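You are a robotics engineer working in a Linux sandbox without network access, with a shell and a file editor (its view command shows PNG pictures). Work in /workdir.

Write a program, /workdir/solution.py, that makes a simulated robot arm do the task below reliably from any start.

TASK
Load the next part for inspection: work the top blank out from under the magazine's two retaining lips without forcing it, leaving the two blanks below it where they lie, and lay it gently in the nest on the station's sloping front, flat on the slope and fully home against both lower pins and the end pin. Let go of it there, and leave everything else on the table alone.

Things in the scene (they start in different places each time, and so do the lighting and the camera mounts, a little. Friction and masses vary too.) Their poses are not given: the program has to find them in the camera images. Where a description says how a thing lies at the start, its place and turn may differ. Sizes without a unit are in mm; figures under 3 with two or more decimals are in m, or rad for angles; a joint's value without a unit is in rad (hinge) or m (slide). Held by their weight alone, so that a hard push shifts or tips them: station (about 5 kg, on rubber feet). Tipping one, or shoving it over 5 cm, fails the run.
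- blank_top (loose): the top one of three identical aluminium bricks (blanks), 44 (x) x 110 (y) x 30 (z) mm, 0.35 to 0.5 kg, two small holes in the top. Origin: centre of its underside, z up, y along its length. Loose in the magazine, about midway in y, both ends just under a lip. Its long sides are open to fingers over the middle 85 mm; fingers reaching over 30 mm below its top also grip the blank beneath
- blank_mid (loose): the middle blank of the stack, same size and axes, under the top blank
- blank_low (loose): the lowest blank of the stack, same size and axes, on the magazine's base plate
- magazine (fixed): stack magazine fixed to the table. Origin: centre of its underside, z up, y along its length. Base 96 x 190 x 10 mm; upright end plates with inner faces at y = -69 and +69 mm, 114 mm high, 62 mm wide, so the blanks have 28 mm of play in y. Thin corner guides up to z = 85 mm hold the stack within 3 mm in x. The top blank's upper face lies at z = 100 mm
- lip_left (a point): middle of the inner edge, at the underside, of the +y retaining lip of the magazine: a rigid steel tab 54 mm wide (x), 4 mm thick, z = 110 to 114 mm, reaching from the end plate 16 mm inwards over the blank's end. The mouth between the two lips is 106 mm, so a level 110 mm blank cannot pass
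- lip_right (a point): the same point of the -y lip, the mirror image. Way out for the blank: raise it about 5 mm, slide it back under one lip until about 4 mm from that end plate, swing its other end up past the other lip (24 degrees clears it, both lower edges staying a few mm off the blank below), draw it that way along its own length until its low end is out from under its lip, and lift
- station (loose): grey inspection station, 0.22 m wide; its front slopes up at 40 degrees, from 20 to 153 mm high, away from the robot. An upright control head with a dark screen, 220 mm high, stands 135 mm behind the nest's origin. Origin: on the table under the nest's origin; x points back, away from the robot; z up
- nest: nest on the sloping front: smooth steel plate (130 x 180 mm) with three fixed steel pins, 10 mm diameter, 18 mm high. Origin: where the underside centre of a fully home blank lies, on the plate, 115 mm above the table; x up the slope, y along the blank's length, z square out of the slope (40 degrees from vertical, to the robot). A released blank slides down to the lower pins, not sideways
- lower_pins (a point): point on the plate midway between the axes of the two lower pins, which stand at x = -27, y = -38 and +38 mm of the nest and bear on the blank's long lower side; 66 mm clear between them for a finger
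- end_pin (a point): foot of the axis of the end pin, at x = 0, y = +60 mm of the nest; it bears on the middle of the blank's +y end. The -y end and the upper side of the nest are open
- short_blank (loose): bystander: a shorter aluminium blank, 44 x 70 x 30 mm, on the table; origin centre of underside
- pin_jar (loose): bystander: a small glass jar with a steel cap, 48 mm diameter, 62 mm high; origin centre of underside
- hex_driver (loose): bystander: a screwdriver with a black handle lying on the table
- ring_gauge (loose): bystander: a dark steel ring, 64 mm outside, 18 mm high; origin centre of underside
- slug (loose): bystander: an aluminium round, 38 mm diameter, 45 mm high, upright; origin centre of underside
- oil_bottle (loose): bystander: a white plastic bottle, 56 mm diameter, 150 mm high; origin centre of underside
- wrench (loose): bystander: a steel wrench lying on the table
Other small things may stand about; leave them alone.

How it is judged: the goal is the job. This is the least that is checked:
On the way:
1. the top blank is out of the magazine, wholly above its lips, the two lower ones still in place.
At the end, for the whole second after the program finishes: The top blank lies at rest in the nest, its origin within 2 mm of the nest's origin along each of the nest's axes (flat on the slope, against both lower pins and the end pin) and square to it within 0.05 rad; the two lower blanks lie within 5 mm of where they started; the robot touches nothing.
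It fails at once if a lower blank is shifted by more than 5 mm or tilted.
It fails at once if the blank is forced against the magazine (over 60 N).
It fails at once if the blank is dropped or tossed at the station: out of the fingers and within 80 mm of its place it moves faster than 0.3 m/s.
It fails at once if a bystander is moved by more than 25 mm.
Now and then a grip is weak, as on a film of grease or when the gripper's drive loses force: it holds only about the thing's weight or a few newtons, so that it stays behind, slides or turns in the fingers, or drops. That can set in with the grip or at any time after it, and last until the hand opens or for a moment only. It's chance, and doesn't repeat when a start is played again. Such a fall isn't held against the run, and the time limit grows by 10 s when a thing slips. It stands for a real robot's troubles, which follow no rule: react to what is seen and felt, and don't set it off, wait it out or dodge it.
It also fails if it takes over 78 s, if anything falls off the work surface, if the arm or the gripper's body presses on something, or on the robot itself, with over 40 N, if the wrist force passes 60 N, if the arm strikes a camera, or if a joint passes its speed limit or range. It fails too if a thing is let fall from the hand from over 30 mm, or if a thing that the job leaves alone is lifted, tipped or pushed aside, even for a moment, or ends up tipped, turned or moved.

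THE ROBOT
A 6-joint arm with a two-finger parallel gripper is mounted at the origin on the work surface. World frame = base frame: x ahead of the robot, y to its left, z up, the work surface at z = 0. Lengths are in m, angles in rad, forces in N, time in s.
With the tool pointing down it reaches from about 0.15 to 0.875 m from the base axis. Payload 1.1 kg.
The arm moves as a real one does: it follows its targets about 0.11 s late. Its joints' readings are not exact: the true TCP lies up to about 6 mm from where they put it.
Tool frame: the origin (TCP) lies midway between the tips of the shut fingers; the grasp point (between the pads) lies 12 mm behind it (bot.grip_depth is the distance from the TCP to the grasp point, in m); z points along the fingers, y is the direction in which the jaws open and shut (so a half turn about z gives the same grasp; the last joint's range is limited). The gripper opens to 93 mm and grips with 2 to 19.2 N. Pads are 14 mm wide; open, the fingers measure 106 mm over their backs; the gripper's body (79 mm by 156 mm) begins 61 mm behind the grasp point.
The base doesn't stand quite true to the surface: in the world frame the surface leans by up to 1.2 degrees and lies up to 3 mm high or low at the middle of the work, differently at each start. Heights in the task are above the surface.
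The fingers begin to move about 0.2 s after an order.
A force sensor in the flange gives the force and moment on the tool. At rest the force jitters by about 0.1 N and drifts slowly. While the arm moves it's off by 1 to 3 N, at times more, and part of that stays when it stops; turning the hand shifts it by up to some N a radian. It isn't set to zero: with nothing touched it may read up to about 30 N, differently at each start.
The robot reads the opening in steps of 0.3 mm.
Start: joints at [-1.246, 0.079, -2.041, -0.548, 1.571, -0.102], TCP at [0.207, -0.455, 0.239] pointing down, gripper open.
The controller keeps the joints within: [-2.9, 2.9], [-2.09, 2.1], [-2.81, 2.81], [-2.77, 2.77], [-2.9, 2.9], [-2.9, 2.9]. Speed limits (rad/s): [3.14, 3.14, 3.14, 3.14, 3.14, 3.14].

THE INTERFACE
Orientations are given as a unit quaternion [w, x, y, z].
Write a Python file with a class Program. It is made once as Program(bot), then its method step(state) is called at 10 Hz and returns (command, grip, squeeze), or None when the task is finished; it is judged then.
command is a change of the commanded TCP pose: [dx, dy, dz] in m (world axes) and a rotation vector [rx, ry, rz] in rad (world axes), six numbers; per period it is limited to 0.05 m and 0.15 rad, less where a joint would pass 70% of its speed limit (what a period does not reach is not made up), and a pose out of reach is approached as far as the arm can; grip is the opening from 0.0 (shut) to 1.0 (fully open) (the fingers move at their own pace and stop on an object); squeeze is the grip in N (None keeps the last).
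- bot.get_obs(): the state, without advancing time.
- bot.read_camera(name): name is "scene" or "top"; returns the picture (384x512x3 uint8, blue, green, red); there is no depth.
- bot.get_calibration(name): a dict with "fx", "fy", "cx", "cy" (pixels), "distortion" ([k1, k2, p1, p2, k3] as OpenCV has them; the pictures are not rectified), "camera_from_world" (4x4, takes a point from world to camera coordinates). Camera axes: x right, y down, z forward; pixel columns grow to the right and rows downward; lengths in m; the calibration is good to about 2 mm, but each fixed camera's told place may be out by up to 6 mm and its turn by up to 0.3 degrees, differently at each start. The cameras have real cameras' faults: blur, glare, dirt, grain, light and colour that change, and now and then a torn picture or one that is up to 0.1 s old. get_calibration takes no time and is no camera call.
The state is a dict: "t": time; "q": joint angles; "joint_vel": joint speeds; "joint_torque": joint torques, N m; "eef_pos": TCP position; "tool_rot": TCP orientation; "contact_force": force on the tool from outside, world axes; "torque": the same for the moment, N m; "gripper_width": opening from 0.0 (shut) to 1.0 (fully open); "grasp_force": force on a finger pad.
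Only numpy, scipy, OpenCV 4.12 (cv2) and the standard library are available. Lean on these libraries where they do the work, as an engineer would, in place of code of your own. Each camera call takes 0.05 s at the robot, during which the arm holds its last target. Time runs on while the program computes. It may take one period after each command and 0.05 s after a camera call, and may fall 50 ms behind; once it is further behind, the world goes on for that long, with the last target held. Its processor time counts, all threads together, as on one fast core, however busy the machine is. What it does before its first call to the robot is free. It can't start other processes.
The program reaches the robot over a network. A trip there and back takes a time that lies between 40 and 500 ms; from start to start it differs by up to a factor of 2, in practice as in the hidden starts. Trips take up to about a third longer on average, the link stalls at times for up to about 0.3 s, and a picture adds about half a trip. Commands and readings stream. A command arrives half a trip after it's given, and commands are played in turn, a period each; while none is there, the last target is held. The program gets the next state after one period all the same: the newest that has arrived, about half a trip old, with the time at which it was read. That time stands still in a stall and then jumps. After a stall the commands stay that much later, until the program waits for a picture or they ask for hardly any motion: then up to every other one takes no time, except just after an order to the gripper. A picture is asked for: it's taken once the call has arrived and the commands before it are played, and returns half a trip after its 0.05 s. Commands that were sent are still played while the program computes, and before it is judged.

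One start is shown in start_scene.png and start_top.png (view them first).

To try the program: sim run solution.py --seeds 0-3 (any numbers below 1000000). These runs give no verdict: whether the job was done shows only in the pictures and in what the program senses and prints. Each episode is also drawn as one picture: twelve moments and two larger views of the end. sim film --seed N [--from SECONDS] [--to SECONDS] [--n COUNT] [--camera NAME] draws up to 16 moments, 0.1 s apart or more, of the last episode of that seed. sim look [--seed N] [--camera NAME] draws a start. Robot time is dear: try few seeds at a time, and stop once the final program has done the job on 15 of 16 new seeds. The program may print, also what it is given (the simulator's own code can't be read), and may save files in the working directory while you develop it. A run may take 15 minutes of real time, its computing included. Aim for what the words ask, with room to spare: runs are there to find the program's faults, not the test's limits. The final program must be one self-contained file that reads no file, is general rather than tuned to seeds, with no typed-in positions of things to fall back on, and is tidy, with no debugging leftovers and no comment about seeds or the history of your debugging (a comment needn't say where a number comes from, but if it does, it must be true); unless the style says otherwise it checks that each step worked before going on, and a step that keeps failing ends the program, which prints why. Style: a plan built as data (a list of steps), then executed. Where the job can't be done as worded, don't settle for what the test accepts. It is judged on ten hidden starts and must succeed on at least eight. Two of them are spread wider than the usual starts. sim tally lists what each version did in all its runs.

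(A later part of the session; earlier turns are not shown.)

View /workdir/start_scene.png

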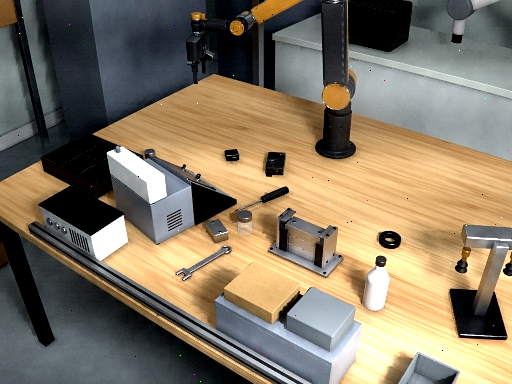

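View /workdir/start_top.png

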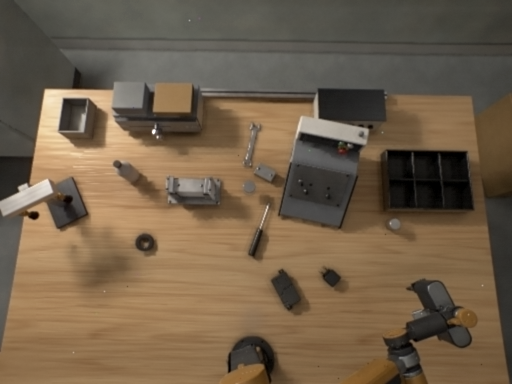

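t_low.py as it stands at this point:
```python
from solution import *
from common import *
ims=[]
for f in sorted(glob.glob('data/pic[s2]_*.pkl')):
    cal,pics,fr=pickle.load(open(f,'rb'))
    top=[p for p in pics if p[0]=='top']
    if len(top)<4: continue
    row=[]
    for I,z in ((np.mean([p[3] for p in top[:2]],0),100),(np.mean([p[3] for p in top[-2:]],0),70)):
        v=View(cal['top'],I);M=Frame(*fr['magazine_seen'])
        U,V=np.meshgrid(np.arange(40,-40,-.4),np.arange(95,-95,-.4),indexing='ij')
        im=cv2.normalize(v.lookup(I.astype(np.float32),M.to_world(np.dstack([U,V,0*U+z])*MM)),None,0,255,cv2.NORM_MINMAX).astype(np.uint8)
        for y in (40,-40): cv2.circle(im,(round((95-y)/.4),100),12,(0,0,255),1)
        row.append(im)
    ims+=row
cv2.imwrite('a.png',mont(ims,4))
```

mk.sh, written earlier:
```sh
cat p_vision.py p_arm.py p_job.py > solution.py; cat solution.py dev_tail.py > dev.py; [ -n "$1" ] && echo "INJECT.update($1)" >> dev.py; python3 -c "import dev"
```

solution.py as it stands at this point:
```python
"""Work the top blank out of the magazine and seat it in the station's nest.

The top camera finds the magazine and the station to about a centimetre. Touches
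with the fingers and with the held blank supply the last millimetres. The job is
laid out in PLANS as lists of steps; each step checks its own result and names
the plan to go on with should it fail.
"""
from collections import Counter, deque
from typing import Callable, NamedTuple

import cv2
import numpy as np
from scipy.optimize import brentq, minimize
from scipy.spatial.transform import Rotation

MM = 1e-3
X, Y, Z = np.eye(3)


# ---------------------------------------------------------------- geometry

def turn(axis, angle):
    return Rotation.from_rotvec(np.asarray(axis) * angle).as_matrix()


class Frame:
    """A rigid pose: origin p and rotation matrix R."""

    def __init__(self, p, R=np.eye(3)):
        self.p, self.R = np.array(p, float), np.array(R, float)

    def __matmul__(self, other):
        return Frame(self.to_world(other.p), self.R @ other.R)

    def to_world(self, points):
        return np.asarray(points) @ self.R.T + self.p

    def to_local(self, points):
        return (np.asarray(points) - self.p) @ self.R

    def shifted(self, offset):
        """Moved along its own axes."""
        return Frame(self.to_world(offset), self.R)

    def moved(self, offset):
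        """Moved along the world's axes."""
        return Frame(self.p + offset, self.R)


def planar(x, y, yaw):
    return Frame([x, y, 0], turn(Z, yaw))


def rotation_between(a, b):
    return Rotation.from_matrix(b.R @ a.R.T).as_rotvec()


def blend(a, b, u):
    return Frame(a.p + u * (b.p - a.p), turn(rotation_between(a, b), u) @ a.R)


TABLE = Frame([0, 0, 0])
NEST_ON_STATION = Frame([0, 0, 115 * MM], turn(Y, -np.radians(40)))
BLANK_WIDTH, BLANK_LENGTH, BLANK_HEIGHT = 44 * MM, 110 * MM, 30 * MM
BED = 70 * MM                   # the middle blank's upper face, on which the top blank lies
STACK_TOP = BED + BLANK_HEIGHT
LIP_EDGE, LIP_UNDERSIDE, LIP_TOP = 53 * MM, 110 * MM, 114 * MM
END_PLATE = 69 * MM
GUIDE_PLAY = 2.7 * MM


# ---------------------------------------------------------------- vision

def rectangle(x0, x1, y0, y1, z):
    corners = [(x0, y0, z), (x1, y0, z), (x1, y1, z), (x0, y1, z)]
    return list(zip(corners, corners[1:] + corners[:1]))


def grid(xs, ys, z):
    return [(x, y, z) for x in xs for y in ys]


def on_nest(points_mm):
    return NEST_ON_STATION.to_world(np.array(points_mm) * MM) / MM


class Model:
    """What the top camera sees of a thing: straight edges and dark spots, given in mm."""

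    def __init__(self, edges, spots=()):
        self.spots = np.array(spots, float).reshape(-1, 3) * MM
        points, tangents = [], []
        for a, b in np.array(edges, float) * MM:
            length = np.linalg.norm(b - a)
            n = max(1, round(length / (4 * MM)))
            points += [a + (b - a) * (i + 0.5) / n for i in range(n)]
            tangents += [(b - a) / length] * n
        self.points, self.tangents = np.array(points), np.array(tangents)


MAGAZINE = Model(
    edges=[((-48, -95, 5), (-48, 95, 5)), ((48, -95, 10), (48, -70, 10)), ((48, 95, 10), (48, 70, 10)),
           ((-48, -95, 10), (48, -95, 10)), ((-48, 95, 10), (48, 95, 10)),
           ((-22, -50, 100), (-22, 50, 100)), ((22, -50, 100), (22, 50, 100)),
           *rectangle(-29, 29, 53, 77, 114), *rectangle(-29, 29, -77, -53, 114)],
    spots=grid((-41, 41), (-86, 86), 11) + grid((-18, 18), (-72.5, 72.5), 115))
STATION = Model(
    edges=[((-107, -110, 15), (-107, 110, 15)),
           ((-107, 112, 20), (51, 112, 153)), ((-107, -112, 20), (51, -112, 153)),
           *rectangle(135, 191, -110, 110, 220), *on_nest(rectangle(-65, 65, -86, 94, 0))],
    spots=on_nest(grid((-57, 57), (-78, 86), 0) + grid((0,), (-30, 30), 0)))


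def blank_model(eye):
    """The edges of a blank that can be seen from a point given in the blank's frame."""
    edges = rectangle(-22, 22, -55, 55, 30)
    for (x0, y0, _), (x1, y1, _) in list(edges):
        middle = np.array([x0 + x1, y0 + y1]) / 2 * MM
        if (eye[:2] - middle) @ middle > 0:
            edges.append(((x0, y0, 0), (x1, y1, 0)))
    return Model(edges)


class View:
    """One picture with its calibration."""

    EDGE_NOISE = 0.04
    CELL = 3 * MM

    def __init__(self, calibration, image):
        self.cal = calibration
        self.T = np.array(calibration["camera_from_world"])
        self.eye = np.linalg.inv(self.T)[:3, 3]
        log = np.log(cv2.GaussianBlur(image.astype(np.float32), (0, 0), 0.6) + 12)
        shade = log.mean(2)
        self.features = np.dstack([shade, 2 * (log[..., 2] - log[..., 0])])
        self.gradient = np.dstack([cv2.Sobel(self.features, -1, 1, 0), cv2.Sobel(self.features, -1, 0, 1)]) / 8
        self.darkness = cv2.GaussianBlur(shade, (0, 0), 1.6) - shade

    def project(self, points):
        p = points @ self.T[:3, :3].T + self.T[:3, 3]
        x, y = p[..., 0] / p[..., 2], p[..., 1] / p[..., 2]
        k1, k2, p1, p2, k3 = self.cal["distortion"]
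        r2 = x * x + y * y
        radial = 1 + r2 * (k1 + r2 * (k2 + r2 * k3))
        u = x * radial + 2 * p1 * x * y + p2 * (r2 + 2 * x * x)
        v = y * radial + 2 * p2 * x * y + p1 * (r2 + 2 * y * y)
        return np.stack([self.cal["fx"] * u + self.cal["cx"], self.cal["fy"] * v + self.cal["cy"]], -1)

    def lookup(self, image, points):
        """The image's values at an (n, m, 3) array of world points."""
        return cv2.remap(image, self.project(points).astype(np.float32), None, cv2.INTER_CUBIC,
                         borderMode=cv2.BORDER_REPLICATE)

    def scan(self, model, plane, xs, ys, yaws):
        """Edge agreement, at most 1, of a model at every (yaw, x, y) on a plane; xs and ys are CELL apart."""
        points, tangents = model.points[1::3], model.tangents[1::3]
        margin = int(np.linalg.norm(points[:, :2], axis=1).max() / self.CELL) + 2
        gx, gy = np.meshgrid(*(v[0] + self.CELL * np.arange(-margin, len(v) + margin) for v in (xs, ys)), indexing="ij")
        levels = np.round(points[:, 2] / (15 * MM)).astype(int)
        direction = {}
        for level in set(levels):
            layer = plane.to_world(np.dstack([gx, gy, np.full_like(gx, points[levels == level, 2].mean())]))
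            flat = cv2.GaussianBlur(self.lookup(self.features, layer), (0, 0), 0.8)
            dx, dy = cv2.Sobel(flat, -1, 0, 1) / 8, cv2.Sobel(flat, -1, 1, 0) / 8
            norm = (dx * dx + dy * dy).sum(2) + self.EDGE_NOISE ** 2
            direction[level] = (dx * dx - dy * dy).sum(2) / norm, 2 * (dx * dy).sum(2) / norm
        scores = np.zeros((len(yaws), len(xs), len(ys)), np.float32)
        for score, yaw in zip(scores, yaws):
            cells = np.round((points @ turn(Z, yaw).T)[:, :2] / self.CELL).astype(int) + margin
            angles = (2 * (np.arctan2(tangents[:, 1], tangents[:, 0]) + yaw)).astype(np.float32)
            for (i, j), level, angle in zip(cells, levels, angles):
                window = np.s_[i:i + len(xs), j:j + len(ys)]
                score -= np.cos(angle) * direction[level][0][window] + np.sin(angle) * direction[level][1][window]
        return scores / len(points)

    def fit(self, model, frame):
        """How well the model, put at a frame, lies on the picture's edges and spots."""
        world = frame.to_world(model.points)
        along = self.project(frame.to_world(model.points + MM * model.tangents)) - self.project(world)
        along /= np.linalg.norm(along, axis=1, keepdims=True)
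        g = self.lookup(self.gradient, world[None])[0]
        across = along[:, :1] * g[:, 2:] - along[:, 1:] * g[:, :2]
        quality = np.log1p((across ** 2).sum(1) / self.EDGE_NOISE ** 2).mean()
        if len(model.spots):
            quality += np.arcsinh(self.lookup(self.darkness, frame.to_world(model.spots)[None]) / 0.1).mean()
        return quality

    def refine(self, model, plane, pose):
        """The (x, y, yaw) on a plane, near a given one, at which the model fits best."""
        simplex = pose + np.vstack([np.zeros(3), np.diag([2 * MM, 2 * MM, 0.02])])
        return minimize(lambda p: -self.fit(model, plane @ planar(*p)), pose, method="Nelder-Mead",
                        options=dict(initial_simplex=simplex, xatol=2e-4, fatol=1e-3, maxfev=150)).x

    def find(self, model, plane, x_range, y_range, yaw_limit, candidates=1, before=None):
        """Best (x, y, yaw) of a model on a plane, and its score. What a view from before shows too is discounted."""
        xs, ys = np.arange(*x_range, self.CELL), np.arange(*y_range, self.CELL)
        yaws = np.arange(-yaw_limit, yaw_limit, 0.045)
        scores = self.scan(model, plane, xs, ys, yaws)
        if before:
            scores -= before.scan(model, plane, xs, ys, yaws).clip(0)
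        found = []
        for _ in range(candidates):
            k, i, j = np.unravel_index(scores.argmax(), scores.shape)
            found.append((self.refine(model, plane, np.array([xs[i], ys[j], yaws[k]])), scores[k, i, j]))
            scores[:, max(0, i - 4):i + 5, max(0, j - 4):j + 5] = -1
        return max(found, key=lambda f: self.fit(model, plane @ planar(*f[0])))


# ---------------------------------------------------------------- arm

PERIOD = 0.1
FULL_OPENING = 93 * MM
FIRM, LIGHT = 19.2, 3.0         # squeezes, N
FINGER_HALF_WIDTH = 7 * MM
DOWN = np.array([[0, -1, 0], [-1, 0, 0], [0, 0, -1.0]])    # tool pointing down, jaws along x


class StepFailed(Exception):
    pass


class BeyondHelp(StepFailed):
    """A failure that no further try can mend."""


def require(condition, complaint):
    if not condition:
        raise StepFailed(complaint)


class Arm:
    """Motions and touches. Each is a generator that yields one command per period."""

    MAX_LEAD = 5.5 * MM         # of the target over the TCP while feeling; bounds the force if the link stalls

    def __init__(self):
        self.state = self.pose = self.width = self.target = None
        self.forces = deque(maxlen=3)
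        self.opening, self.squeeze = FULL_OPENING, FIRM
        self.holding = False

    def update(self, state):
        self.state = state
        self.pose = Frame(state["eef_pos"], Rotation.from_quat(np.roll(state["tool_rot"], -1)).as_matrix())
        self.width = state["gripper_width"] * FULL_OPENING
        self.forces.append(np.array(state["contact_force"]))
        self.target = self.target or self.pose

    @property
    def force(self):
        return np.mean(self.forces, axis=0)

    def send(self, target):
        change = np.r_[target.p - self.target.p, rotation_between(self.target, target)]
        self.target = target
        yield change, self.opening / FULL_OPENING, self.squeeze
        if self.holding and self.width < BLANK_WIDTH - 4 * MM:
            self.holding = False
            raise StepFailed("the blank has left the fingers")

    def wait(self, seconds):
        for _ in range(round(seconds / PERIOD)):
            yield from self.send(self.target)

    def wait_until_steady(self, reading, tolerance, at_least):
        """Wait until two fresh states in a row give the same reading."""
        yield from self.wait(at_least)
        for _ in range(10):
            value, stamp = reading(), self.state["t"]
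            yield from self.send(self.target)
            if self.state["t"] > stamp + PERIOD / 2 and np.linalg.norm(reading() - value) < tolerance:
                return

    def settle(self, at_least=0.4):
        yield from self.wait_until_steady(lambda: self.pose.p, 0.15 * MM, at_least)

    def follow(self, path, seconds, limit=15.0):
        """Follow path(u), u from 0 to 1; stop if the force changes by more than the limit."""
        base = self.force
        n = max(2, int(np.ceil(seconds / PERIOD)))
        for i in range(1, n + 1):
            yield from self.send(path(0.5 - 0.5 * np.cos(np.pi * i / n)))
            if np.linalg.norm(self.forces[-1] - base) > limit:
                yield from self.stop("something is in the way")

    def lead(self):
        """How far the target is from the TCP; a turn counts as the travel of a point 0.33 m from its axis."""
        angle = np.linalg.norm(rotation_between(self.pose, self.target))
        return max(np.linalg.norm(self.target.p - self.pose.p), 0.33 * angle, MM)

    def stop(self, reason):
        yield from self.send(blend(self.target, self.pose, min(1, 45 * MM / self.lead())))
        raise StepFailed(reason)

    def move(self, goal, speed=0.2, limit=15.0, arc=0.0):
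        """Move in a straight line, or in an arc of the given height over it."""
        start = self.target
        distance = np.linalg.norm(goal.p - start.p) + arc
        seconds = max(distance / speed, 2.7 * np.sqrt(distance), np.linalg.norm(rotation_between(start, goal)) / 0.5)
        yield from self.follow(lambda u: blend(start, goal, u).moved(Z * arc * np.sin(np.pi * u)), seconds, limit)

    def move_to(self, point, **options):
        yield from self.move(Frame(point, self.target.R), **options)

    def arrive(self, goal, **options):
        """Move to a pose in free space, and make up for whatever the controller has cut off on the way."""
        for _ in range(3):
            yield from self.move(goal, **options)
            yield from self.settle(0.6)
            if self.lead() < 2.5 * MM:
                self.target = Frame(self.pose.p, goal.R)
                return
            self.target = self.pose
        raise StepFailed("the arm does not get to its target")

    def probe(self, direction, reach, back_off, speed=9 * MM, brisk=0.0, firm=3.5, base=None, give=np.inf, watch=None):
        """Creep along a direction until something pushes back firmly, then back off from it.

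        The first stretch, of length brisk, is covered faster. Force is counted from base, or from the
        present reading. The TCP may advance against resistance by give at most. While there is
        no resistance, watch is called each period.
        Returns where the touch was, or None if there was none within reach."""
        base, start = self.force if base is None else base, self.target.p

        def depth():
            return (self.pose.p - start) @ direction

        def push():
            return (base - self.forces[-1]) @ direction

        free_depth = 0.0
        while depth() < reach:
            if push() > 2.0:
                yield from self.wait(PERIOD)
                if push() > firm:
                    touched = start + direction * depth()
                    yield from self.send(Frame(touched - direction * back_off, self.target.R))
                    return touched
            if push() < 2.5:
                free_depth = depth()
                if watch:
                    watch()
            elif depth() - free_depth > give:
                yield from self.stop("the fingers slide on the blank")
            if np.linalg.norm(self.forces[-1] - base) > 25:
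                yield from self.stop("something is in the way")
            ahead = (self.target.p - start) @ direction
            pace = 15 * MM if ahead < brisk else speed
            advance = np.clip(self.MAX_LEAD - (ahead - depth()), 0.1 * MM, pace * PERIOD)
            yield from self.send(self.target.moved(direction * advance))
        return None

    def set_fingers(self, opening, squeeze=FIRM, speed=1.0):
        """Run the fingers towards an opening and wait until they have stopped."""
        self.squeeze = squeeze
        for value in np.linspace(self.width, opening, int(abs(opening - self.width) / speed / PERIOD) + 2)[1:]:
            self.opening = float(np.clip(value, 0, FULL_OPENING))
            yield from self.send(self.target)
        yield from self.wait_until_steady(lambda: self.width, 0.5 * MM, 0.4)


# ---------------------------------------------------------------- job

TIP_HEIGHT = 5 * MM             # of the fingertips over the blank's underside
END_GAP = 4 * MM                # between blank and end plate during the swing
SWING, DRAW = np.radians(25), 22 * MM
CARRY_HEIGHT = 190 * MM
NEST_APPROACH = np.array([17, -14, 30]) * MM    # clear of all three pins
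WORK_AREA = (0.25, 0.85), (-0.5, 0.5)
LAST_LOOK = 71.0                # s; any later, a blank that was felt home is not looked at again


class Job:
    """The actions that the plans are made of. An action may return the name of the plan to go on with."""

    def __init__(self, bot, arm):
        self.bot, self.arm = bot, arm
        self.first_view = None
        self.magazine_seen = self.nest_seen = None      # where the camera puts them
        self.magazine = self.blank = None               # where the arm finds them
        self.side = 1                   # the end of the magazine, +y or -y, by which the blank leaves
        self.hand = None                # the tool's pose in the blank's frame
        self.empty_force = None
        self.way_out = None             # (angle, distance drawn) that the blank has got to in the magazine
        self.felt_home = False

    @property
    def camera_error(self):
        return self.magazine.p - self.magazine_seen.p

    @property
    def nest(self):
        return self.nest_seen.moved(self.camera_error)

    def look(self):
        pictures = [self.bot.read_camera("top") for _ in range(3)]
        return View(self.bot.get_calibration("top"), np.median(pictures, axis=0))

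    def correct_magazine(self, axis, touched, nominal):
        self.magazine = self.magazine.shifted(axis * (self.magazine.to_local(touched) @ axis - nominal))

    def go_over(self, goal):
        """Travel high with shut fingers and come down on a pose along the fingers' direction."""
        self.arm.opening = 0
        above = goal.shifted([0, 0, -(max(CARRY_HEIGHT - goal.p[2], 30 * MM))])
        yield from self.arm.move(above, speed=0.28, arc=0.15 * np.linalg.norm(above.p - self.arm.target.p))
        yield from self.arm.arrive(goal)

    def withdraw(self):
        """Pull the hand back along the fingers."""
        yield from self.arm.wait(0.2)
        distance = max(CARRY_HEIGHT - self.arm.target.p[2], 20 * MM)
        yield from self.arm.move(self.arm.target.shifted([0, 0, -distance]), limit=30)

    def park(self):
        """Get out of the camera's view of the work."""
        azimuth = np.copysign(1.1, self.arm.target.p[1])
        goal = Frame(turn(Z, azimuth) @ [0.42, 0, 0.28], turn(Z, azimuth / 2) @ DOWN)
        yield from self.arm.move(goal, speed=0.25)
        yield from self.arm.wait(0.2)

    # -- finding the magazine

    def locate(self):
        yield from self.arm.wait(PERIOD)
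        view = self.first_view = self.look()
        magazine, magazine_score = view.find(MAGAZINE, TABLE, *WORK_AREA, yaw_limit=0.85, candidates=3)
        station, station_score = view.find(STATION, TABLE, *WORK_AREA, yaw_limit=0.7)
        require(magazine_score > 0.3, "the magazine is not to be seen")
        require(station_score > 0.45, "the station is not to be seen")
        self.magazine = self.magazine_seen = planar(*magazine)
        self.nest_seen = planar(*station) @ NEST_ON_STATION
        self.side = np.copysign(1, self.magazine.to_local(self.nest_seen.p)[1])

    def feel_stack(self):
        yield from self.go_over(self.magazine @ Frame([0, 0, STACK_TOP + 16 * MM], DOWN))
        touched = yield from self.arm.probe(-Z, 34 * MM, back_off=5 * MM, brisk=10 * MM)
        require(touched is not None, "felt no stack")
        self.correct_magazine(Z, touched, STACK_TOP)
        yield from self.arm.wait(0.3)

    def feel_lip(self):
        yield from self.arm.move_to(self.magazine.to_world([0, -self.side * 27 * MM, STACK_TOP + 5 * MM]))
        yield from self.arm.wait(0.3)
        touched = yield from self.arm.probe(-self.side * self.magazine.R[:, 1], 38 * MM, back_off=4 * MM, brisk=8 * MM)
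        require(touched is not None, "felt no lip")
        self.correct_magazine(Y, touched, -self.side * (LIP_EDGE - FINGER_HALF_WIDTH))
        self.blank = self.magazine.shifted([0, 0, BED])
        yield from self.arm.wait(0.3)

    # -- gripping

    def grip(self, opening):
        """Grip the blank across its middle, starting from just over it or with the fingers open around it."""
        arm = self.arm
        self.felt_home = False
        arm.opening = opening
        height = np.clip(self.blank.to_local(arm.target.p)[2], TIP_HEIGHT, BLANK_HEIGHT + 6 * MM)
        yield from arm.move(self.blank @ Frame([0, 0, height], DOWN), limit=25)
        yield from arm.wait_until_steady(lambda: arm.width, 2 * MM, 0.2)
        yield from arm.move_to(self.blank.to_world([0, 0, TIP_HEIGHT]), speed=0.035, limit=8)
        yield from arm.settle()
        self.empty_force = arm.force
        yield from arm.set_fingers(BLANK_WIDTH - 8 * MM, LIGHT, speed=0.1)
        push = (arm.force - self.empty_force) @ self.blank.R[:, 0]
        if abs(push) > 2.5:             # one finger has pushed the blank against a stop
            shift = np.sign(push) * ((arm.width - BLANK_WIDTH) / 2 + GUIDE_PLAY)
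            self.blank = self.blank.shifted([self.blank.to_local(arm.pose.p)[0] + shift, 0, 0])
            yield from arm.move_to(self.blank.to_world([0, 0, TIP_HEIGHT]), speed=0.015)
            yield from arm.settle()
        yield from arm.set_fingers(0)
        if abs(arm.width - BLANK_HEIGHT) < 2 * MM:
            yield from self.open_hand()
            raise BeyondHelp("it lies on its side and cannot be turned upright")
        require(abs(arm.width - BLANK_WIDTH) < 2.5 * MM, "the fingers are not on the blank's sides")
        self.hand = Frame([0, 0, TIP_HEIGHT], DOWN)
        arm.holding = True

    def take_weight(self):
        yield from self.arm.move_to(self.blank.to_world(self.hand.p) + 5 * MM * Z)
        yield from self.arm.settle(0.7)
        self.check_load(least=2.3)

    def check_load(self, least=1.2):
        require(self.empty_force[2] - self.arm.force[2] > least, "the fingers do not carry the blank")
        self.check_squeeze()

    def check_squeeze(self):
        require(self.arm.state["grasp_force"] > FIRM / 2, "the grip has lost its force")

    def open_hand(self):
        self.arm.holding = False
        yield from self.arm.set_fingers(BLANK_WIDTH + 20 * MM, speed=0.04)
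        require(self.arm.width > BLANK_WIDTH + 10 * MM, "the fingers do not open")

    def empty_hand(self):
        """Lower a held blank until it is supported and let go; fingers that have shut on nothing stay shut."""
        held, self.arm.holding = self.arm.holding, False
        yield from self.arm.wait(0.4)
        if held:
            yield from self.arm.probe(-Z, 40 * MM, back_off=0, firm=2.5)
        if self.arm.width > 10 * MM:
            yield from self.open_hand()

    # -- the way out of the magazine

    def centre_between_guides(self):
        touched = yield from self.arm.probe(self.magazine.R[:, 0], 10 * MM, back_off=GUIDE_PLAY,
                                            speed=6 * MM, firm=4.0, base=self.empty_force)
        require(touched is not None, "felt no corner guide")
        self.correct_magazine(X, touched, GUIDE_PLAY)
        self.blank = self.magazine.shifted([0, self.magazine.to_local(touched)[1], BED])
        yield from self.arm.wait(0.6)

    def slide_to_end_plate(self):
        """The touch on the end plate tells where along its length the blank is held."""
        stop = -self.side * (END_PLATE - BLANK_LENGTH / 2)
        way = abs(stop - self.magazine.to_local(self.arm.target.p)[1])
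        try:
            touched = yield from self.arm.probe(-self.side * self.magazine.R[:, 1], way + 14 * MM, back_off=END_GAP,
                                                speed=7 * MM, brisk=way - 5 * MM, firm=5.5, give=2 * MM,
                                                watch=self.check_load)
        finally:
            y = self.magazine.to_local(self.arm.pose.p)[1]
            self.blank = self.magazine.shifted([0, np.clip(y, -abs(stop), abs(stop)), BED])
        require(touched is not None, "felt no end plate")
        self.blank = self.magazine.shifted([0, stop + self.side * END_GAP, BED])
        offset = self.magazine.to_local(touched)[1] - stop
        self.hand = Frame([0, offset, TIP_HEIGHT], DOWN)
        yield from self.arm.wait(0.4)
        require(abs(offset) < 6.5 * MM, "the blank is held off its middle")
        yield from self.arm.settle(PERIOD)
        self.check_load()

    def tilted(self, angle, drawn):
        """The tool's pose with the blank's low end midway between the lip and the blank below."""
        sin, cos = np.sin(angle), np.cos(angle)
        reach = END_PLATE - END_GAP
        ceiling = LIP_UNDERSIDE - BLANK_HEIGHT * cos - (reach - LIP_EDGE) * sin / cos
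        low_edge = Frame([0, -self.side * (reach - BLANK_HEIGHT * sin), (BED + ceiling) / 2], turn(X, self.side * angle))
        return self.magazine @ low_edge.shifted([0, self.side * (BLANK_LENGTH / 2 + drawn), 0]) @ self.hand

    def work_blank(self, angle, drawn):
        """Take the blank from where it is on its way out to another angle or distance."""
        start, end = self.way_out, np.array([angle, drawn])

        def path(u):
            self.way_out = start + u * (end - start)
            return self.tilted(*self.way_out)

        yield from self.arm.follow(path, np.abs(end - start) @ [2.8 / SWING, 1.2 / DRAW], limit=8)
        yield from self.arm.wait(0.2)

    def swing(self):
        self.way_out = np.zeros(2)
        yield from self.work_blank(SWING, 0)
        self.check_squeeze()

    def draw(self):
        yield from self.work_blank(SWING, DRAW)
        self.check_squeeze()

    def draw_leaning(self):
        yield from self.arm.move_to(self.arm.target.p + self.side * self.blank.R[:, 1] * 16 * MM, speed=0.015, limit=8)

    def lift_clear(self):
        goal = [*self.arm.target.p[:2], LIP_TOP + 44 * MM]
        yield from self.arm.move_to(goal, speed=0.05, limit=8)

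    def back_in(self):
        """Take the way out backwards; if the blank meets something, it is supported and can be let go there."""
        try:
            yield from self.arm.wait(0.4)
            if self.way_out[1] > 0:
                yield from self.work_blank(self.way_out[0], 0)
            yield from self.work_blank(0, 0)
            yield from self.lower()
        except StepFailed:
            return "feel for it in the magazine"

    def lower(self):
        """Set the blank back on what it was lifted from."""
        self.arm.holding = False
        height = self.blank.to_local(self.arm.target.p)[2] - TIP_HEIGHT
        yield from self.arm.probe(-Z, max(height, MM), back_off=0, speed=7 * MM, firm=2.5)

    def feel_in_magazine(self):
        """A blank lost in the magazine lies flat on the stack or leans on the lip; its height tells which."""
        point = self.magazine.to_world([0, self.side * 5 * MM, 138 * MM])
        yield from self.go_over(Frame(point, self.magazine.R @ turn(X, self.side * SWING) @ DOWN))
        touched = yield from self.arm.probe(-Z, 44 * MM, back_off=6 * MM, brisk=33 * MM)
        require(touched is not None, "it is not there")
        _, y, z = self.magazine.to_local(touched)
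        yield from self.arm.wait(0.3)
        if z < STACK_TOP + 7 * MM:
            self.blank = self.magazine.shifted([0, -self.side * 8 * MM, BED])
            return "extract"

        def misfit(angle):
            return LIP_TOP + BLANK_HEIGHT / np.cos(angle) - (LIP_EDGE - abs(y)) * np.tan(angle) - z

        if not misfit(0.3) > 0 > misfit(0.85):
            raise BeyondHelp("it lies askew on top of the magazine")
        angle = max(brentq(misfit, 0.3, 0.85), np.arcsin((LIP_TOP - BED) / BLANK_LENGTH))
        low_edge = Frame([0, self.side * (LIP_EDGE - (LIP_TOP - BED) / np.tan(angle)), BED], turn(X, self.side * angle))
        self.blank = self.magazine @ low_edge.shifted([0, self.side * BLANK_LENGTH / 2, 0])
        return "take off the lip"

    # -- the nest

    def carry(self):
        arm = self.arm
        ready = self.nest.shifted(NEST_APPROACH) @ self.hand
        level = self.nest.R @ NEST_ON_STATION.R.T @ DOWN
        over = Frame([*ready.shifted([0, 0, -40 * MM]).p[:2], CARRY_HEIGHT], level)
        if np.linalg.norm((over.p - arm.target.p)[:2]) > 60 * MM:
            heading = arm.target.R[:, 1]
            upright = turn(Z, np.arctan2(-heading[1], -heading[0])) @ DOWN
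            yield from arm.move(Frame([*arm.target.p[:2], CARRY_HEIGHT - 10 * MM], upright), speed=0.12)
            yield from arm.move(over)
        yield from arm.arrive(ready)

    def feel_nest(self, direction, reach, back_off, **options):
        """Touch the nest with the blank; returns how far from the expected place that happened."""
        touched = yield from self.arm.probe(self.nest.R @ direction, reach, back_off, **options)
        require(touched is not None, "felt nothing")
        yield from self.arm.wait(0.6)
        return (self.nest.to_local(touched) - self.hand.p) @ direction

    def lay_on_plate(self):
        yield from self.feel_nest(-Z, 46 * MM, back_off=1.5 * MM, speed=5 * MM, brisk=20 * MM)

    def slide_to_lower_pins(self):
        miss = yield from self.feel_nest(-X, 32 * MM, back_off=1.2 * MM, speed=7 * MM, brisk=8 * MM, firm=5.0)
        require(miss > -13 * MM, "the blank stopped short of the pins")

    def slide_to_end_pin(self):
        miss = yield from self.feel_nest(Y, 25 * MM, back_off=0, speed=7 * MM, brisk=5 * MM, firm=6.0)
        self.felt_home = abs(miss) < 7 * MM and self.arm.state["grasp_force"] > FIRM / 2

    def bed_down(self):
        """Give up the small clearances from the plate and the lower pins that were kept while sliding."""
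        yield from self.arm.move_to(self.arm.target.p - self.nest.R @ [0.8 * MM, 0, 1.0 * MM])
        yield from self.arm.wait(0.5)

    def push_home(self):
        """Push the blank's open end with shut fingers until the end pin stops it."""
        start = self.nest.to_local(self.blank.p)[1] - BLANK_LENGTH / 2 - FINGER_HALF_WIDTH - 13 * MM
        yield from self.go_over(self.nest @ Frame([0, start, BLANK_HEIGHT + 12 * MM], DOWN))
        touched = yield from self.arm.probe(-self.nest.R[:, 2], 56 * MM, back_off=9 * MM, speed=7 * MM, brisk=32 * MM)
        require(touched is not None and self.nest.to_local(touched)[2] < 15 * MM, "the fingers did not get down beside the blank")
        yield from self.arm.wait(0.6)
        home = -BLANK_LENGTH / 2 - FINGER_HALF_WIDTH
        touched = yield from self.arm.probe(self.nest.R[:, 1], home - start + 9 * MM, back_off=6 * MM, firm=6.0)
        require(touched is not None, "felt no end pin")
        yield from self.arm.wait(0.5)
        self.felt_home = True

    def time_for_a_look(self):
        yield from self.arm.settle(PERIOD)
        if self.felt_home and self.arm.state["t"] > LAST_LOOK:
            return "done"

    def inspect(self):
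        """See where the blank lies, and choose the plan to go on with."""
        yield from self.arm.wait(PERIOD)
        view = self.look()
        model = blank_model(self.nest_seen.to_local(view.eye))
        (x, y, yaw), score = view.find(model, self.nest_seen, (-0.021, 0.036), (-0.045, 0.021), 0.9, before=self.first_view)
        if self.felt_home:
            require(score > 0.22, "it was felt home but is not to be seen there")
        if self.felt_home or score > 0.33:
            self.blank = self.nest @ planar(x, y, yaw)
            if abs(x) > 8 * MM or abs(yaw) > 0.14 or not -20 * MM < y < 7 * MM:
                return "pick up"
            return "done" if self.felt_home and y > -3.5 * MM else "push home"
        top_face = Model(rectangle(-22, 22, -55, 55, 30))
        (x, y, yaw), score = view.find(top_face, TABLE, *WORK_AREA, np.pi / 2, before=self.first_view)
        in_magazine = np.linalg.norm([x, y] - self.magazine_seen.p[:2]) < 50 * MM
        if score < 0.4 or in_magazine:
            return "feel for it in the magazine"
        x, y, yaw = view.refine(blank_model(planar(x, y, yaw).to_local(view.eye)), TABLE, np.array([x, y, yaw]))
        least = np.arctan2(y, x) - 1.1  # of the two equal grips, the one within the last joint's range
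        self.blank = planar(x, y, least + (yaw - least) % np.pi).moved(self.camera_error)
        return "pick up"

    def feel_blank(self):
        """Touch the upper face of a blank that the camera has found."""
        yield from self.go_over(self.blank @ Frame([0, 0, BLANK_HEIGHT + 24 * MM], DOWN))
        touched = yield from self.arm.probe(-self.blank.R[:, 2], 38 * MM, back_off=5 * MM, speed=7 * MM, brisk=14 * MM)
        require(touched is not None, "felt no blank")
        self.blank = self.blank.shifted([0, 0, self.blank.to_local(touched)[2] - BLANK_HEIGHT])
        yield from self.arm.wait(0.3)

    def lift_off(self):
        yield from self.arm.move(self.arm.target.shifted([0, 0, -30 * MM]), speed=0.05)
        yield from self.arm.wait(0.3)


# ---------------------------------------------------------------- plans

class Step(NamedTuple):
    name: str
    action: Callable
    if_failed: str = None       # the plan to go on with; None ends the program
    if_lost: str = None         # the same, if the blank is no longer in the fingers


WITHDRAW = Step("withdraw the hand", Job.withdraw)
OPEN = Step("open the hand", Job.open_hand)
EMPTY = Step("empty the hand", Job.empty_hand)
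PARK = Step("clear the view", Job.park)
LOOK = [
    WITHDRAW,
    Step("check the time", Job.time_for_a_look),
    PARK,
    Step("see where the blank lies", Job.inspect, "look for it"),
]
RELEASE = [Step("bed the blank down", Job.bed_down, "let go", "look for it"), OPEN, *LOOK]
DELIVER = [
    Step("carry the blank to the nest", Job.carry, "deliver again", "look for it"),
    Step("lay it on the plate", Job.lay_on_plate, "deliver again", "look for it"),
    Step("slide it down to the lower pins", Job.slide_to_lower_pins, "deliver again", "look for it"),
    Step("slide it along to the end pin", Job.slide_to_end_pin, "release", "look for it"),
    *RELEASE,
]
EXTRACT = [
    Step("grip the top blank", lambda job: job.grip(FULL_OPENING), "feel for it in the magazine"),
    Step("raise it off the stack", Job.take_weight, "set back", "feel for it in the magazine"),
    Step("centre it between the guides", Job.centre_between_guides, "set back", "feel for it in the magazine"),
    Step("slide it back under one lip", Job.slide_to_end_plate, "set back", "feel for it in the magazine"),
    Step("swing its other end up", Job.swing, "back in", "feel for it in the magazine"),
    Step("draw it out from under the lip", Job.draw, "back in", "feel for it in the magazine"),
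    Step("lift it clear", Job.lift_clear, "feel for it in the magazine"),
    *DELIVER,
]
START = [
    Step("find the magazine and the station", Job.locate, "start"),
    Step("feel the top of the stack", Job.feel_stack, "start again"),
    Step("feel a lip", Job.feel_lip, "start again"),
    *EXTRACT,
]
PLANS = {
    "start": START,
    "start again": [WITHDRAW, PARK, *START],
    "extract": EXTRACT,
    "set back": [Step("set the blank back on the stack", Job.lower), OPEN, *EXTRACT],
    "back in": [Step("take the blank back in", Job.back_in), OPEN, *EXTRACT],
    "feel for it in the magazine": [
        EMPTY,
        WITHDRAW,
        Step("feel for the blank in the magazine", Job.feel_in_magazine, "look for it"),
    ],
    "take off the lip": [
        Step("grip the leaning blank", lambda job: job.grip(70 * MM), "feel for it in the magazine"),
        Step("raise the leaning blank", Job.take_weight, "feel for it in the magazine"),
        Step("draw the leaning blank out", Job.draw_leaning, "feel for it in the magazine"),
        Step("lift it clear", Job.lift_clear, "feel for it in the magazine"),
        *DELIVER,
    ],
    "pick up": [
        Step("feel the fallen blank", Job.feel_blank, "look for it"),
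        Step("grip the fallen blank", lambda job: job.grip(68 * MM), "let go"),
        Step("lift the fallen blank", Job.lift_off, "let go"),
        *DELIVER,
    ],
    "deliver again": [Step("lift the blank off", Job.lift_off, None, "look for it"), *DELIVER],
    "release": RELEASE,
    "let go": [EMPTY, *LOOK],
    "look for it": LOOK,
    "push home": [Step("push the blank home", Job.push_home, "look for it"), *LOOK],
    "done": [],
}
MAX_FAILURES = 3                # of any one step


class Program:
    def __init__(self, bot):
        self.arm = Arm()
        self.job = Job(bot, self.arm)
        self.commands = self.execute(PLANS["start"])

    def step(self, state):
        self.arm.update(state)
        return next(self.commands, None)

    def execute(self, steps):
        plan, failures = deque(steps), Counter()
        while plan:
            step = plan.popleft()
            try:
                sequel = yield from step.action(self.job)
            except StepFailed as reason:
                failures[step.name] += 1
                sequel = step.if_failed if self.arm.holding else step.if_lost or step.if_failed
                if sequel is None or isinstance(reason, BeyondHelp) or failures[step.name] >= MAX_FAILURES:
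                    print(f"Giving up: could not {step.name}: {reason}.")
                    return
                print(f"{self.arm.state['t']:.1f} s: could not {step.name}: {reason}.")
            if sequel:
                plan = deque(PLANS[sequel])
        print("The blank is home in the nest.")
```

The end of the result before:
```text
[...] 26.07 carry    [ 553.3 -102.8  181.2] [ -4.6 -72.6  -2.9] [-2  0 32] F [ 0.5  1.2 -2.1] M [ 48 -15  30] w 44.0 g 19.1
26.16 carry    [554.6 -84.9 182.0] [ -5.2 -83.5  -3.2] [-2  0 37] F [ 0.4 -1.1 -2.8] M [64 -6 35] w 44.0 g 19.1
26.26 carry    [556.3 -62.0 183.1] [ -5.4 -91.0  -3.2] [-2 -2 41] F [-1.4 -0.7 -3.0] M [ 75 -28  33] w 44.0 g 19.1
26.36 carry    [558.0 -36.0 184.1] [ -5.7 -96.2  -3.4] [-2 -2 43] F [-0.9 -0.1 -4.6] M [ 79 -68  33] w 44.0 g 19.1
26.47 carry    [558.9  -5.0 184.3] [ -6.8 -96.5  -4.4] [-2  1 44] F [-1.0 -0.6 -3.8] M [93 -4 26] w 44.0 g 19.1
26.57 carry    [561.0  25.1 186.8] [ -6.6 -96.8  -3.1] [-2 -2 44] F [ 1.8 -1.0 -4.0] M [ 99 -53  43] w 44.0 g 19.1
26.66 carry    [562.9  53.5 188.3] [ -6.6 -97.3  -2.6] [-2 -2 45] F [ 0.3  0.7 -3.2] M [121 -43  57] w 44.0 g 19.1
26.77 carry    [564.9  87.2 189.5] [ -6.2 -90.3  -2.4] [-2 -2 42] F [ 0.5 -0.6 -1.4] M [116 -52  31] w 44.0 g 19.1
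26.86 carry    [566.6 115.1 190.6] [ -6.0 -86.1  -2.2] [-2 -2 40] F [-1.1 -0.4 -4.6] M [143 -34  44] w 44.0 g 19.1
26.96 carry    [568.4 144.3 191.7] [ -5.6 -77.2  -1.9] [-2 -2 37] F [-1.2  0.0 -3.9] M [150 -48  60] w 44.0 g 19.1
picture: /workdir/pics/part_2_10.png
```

```bash
cd /workdir; python3 - <<'E'
def sub(s,a,b):
    assert s.count(a)==1,(a,s.count(a)); return s.replace(a,b)
s=open('p_job.py').read()
a=s.index("        try:\n            touched = yield from self.arm.probe(-self.side");b=s.index("        offset = self.magazine.to_local(touched)[1] - stop")
s=s[:a]+'''        touched = yield from self.arm.probe(-self.side * self.magazine.R[:, 1], way + 14 * MM, back_off=END_GAP,
                                            speed=7 * MM, brisk=way - 5 * MM, firm=5.5, give=2 * MM,
                                            watch=self.check_load)
        require(touched is not None, "felt no end plate")
'''+s[b:]
s=sub(s,"""        stop = -self.side * (END_PLATE - BLANK_LENGTH / 2)
""","""        stop = -self.side * END_PLAY
""")
s=sub(s,"""        self.blank = self.magazine.shifted([0, self.magazine.to_local(touched)[1], BED])
""","")
s=sub(s,'''    def lower(self):
        """Set the blank back on what it was lifted from."""
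        self.arm.holding = False
        height = self.blank.to_local(self.arm.target.p)[2] - TIP_HEIGHT
        yield from self.arm.probe(-Z, max(height, MM), back_off=0, speed=7 * MM, firm=2.5)
''','''    def set_back(self):
        """Lower the level blank onto the stack."""
        self.arm.holding = False
        _, y, z = self.magazine.to_local(self.arm.target.p) - self.hand.p
        self.blank = self.magazine.shifted([0, np.clip(y, -END_PLAY, END_PLAY), BED])
        yield from self.arm.probe(-Z, z - BED, back_off=0, speed=7 * MM, firm=2.5)
''')
s=sub(s,"yield from self.lower()","yield from self.set_back()")
s=sub(s,"Job.lower)","Job.set_back)")
s=sub(s,'''"""Take the way out backwards; if the blank meets something, it is supported and can be let go there."""''','''"""Take the way out backwards, as far as the blank goes freely."""''')
s=sub(s,'''            return "feel for it in the magazine"

    def set_back''','''            return "feel for it in the magazine"

    def set_back''')
s=sub(s,'''        low_edge = Frame([0, -self.side * (reach - BLANK_HEIGHT * sin), (BED + ceiling) / 2], turn(X, self.side * angle))
        return self.magazine @ low_edge.shifted([0, self.side * (BLANK_LENGTH / 2 + drawn), 0]) @ self.hand
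''','''        blank = self.on_low_edge(BLANK_HEIGHT * sin - reach, (BED + ceiling) / 2, angle)
        return blank.shifted([0, self.side * drawn, 0]) @ self.hand
''')
s=sub(s,'''    def tilted(self''','''    def on_low_edge(self, y, z, angle):
        """The pose of a tilted blank, given its lowest edge's place in the magazine (y counts towards the way out)."""
        edge = Frame([0, self.side * y, z], turn(X, self.side * angle))
        return self.magazine @ edge.shifted([0, self.side * BLANK_LENGTH / 2, 0])

    def tilted(self''')
s=sub(s,'''        low_edge = Frame([0, self.side * (LIP_EDGE - (LIP_TOP - BED) / np.tan(angle)), BED], turn(X, self.side * angle))
        self.blank = self.magazine @ low_edge.shifted([0, self.side * BLANK_LENGTH / 2, 0])
''','''        self.blank = self.on_low_edge(LIP_EDGE - (LIP_TOP - BED) / np.tan(angle), BED, angle)
''')
s=sub(s,'''        yield from self.arm.move_to(goal, speed=0.05, limit=8)
''','''        yield from self.arm.move_to(goal, speed=0.05, limit=8)
        yield from self.arm.wait(0.4)
''')
s=sub(s,'''        require(touched is not None and self.nest.to_local(touched)[2] < 15 * MM, "the fingers did not get down beside the blank")
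''','''        require(touched is not None, "felt no plate")
        require(self.nest.to_local(touched)[2] < 15 * MM, "the fingers did not get down beside the blank")
''')
s=sub(s,'''        yield from self.arm.wait(0.5)
        self.felt_home = True
''','''        yield from self.arm.wait(0.5)
        self.felt_home = self.pushed_home = True
''')
s=sub(s,'''        self.felt_home = False
        arm.opening''','''        self.felt_home = self.pushed_home = False
        arm.opening''')
s=sub(s,'''        self.felt_home = False

''','''        self.felt_home = False          # the end pin has firmly stopped the blank
        self.pushed_home = False        # ... and that was felt with the fingertips, which needs no grip

''')
s=sub(s,'''"done" if self.felt_home and y > -3.5 * MM else''','''"done" if self.pushed_home or (self.felt_home and y > -3.5 * MM) else''')
s=sub(s,'''view.find(model, self.nest_seen, (-0.021, 0.036), (-0.045, 0.021), 0.9, before=self.first_view)''','''view.find(model, self.nest_seen, *NEST_AREA, yaw_limit=0.9, before=self.first_view)''')
s=sub(s,'''*WORK_AREA, np.pi / 2, before''','''*WORK_AREA, yaw_limit=np.pi / 2, before''')
s=sub(s,'''WORK_AREA = (0.25, 0.85), (-0.5, 0.5)
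''','''WORK_AREA = (0.25, 0.85), (-0.5, 0.5)           # x and y ranges searched on the table
NEST_AREA = (-0.021, 0.036), (-0.045, 0.021)    # and on the nest's plate
''')
s=sub(s,'''        least = np.arctan2(y, x) - 1.1  # of the two equal grips, the one within the last joint's range
''','''        least = np.arctan2(y, x) - 1.1      # of the two equal grips, take the one within the last joint's range
''')
s=sub(s,"-(max(CARRY_HEIGHT - goal.p[2], 30 * MM))","-max(CARRY_HEIGHT - goal.p[2], 30 * MM)")
s=sub(s,"MAX_FAILURES = 3                # of any one step","MAX_TRIES = 3                   # failures of any one step, or turns to any one plan")
s=sub(s,"plan, failures = deque(steps), Counter()","plan, failures, turns = deque(steps), Counter(), Counter()")
s=sub(s,">= MAX_FAILURES",">= MAX_TRIES")
s=sub(s,'''            if sequel:
''','''            if sequel:
                turns[sequel] += 1
                if turns[sequel] > MAX_TRIES:
                    print(f'Giving up: the plan "{sequel}" does not get the job any further.')
                    return
''')
s=sub(s,"    if_failed: str = None       #","    if_failed: str | None = None    #")
s=sub(s,"    if_lost: str = None         #","    if_lost: str | None = None      #")
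open('p_job.py','w').write(s)
s=open('p_vision.py').read()
s=sub(s,"GUIDE_PLAY = 2.7 * MM","END_PLAY, GUIDE_PLAY = END_PLATE - BLANK_LENGTH / 2, 2.7 * MM      # of a blank, either way from the middle")
s=sub(s,'''        gx, gy = np.meshgrid(*(v[0] + self.CELL * np.arange(-margin, len(v) + margin) for v in (xs, ys)), indexing="ij")
''','''        padded = (v[0] + self.CELL * np.arange(-margin, len(v) + margin) for v in (xs, ys))
        gx, gy = np.meshgrid(*padded, indexing="ij")
''')
open('p_vision.py','w').write(s)
E
sh mk.sh; awk 'length>120{print FILENAME": "FNR}' solution.py; mkdir -p old; mv data/pic2_* old/; sim run dev.py --seeds 10,20-22 | grep -v drawn; sed -i "s/pic\[s2\]_/pic2_/" t_low.py; python3 t_low.py; ls data/pic2*
```

View /workdir/a.png

```text
seed 10: ran (47.62 s, 0.7 s of it while the program computed)
  peaks (forces smoothed over 0.04 s; joint_speed as a share of its limit): {'wrist_N': 14.19, 'joint_speed': 0.42}
  printed:
    The blank is home in the nest.
    KEY 24646 find the @0|feel the @0|feel a li@8|grip the @11|raise it @15|centre it@16|slide it @17|swing its@20|draw it o@23|lift it c@24|carry the@26|lay it on@31|slide it @35|slide it @38|bed the b@40|open the @41|withdraw @42|check the@43|clear the@43|see where@45
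    [[ 556 -157  199] 0.65] [[615 266  25] 0.80] 20.9 15.9 0.9 14.1 29.5 15.8 10.4 [[-2 -1 10] 0.66]
seed 20: ran (68.85 s, 0.79 s of it while the program computed)
  peaks (forces smoothed over 0.04 s; joint_speed as a share of its limit): {'wrist_N': 12.7, 'joint_speed': 0.52}
  printed:
    17.8 s: could not slide it back under one lip: the fingers slide on the blank.
    The blank is home in the nest.
    KEY 65096 find the @0|feel the @0|feel a li@7|grip the @9|raise it @13|centre it@14|slide it @16|set the b@18|open the @18|grip the @19|raise it @22|centre it@23|slide it @25|swing its@26|draw it o@29|lift it c@31|carry the@32|lay it on@38|slide it @43|slide it @46|bed the b@48|open the @49|withdraw @50|check the@51|clear the@51|see where@53|push the @53|withdraw @64|check the@65|clear the@65|see where@67
    [[ 511 -266   10] 0.64] [[570 225 205] 0.71] 16.9 8.9 2.7 0.2 2.9 0.4 35.8 19.5 5.8 [[-2  0  0] 0.67] 46.6 5.2 [[-3  0 22] 0.67]
seed 21: ran (49.97 s, 0.73 s of it while the program computed)
  peaks (forces smoothed over 0.04 s; joint_speed as a share of its limit): {'wrist_N': 11.01, 'joint_speed': 0.48}
  printed:
    The blank is home in the nest.
    KEY 85349 find the @0|feel the @0|feel a li@9|grip the @11|raise it @16|centre it@17|slide it @19|swing its@22|draw it o@25|lift it c@26|carry the@28|lay it on@32|slide it @36|slide it @39|bed the b@42|open the @43|withdraw @44|check the@45|clear the@46|see where@48
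    [[601 152  48] 0.41] [[ 583 -192 -190] 0.82] 21.7 11.9 2.8 12.9 28.9 14.7 17.8 [[-2  2  0] 0.67]
seed 22: ran (48.68 s, 1.13 s of it while the program computed)
  peaks (forces smoothed over 0.04 s; joint_speed as a share of its limit): {'wrist_N': 13.04, 'joint_speed': 0.5}
  printed:
    The blank is home in the nest.
    KEY 16573 find the @0|feel the @0|feel a li@8|grip the @11|raise it @15|centre it@16|slide it @18|swing its@20|draw it o@23|lift it c@25|carry the@26|lay it on@31|slide it @36|slide it @39|bed the b@42|open the @42|withdraw @43|check the@44|clear the@45|see where@47
    [[ 608 -199   87] 0.59] [[579 204 131] 0.73] 21.6 15.9 2.2 13.3 32.6 17.8 11.9 [[2 0 9] 0.78]
4 run
data/pic2_16573.pkl
data/pic2_24646.pkl
data/pic2_65096.pkl
data/pic2_85349.pkl
```

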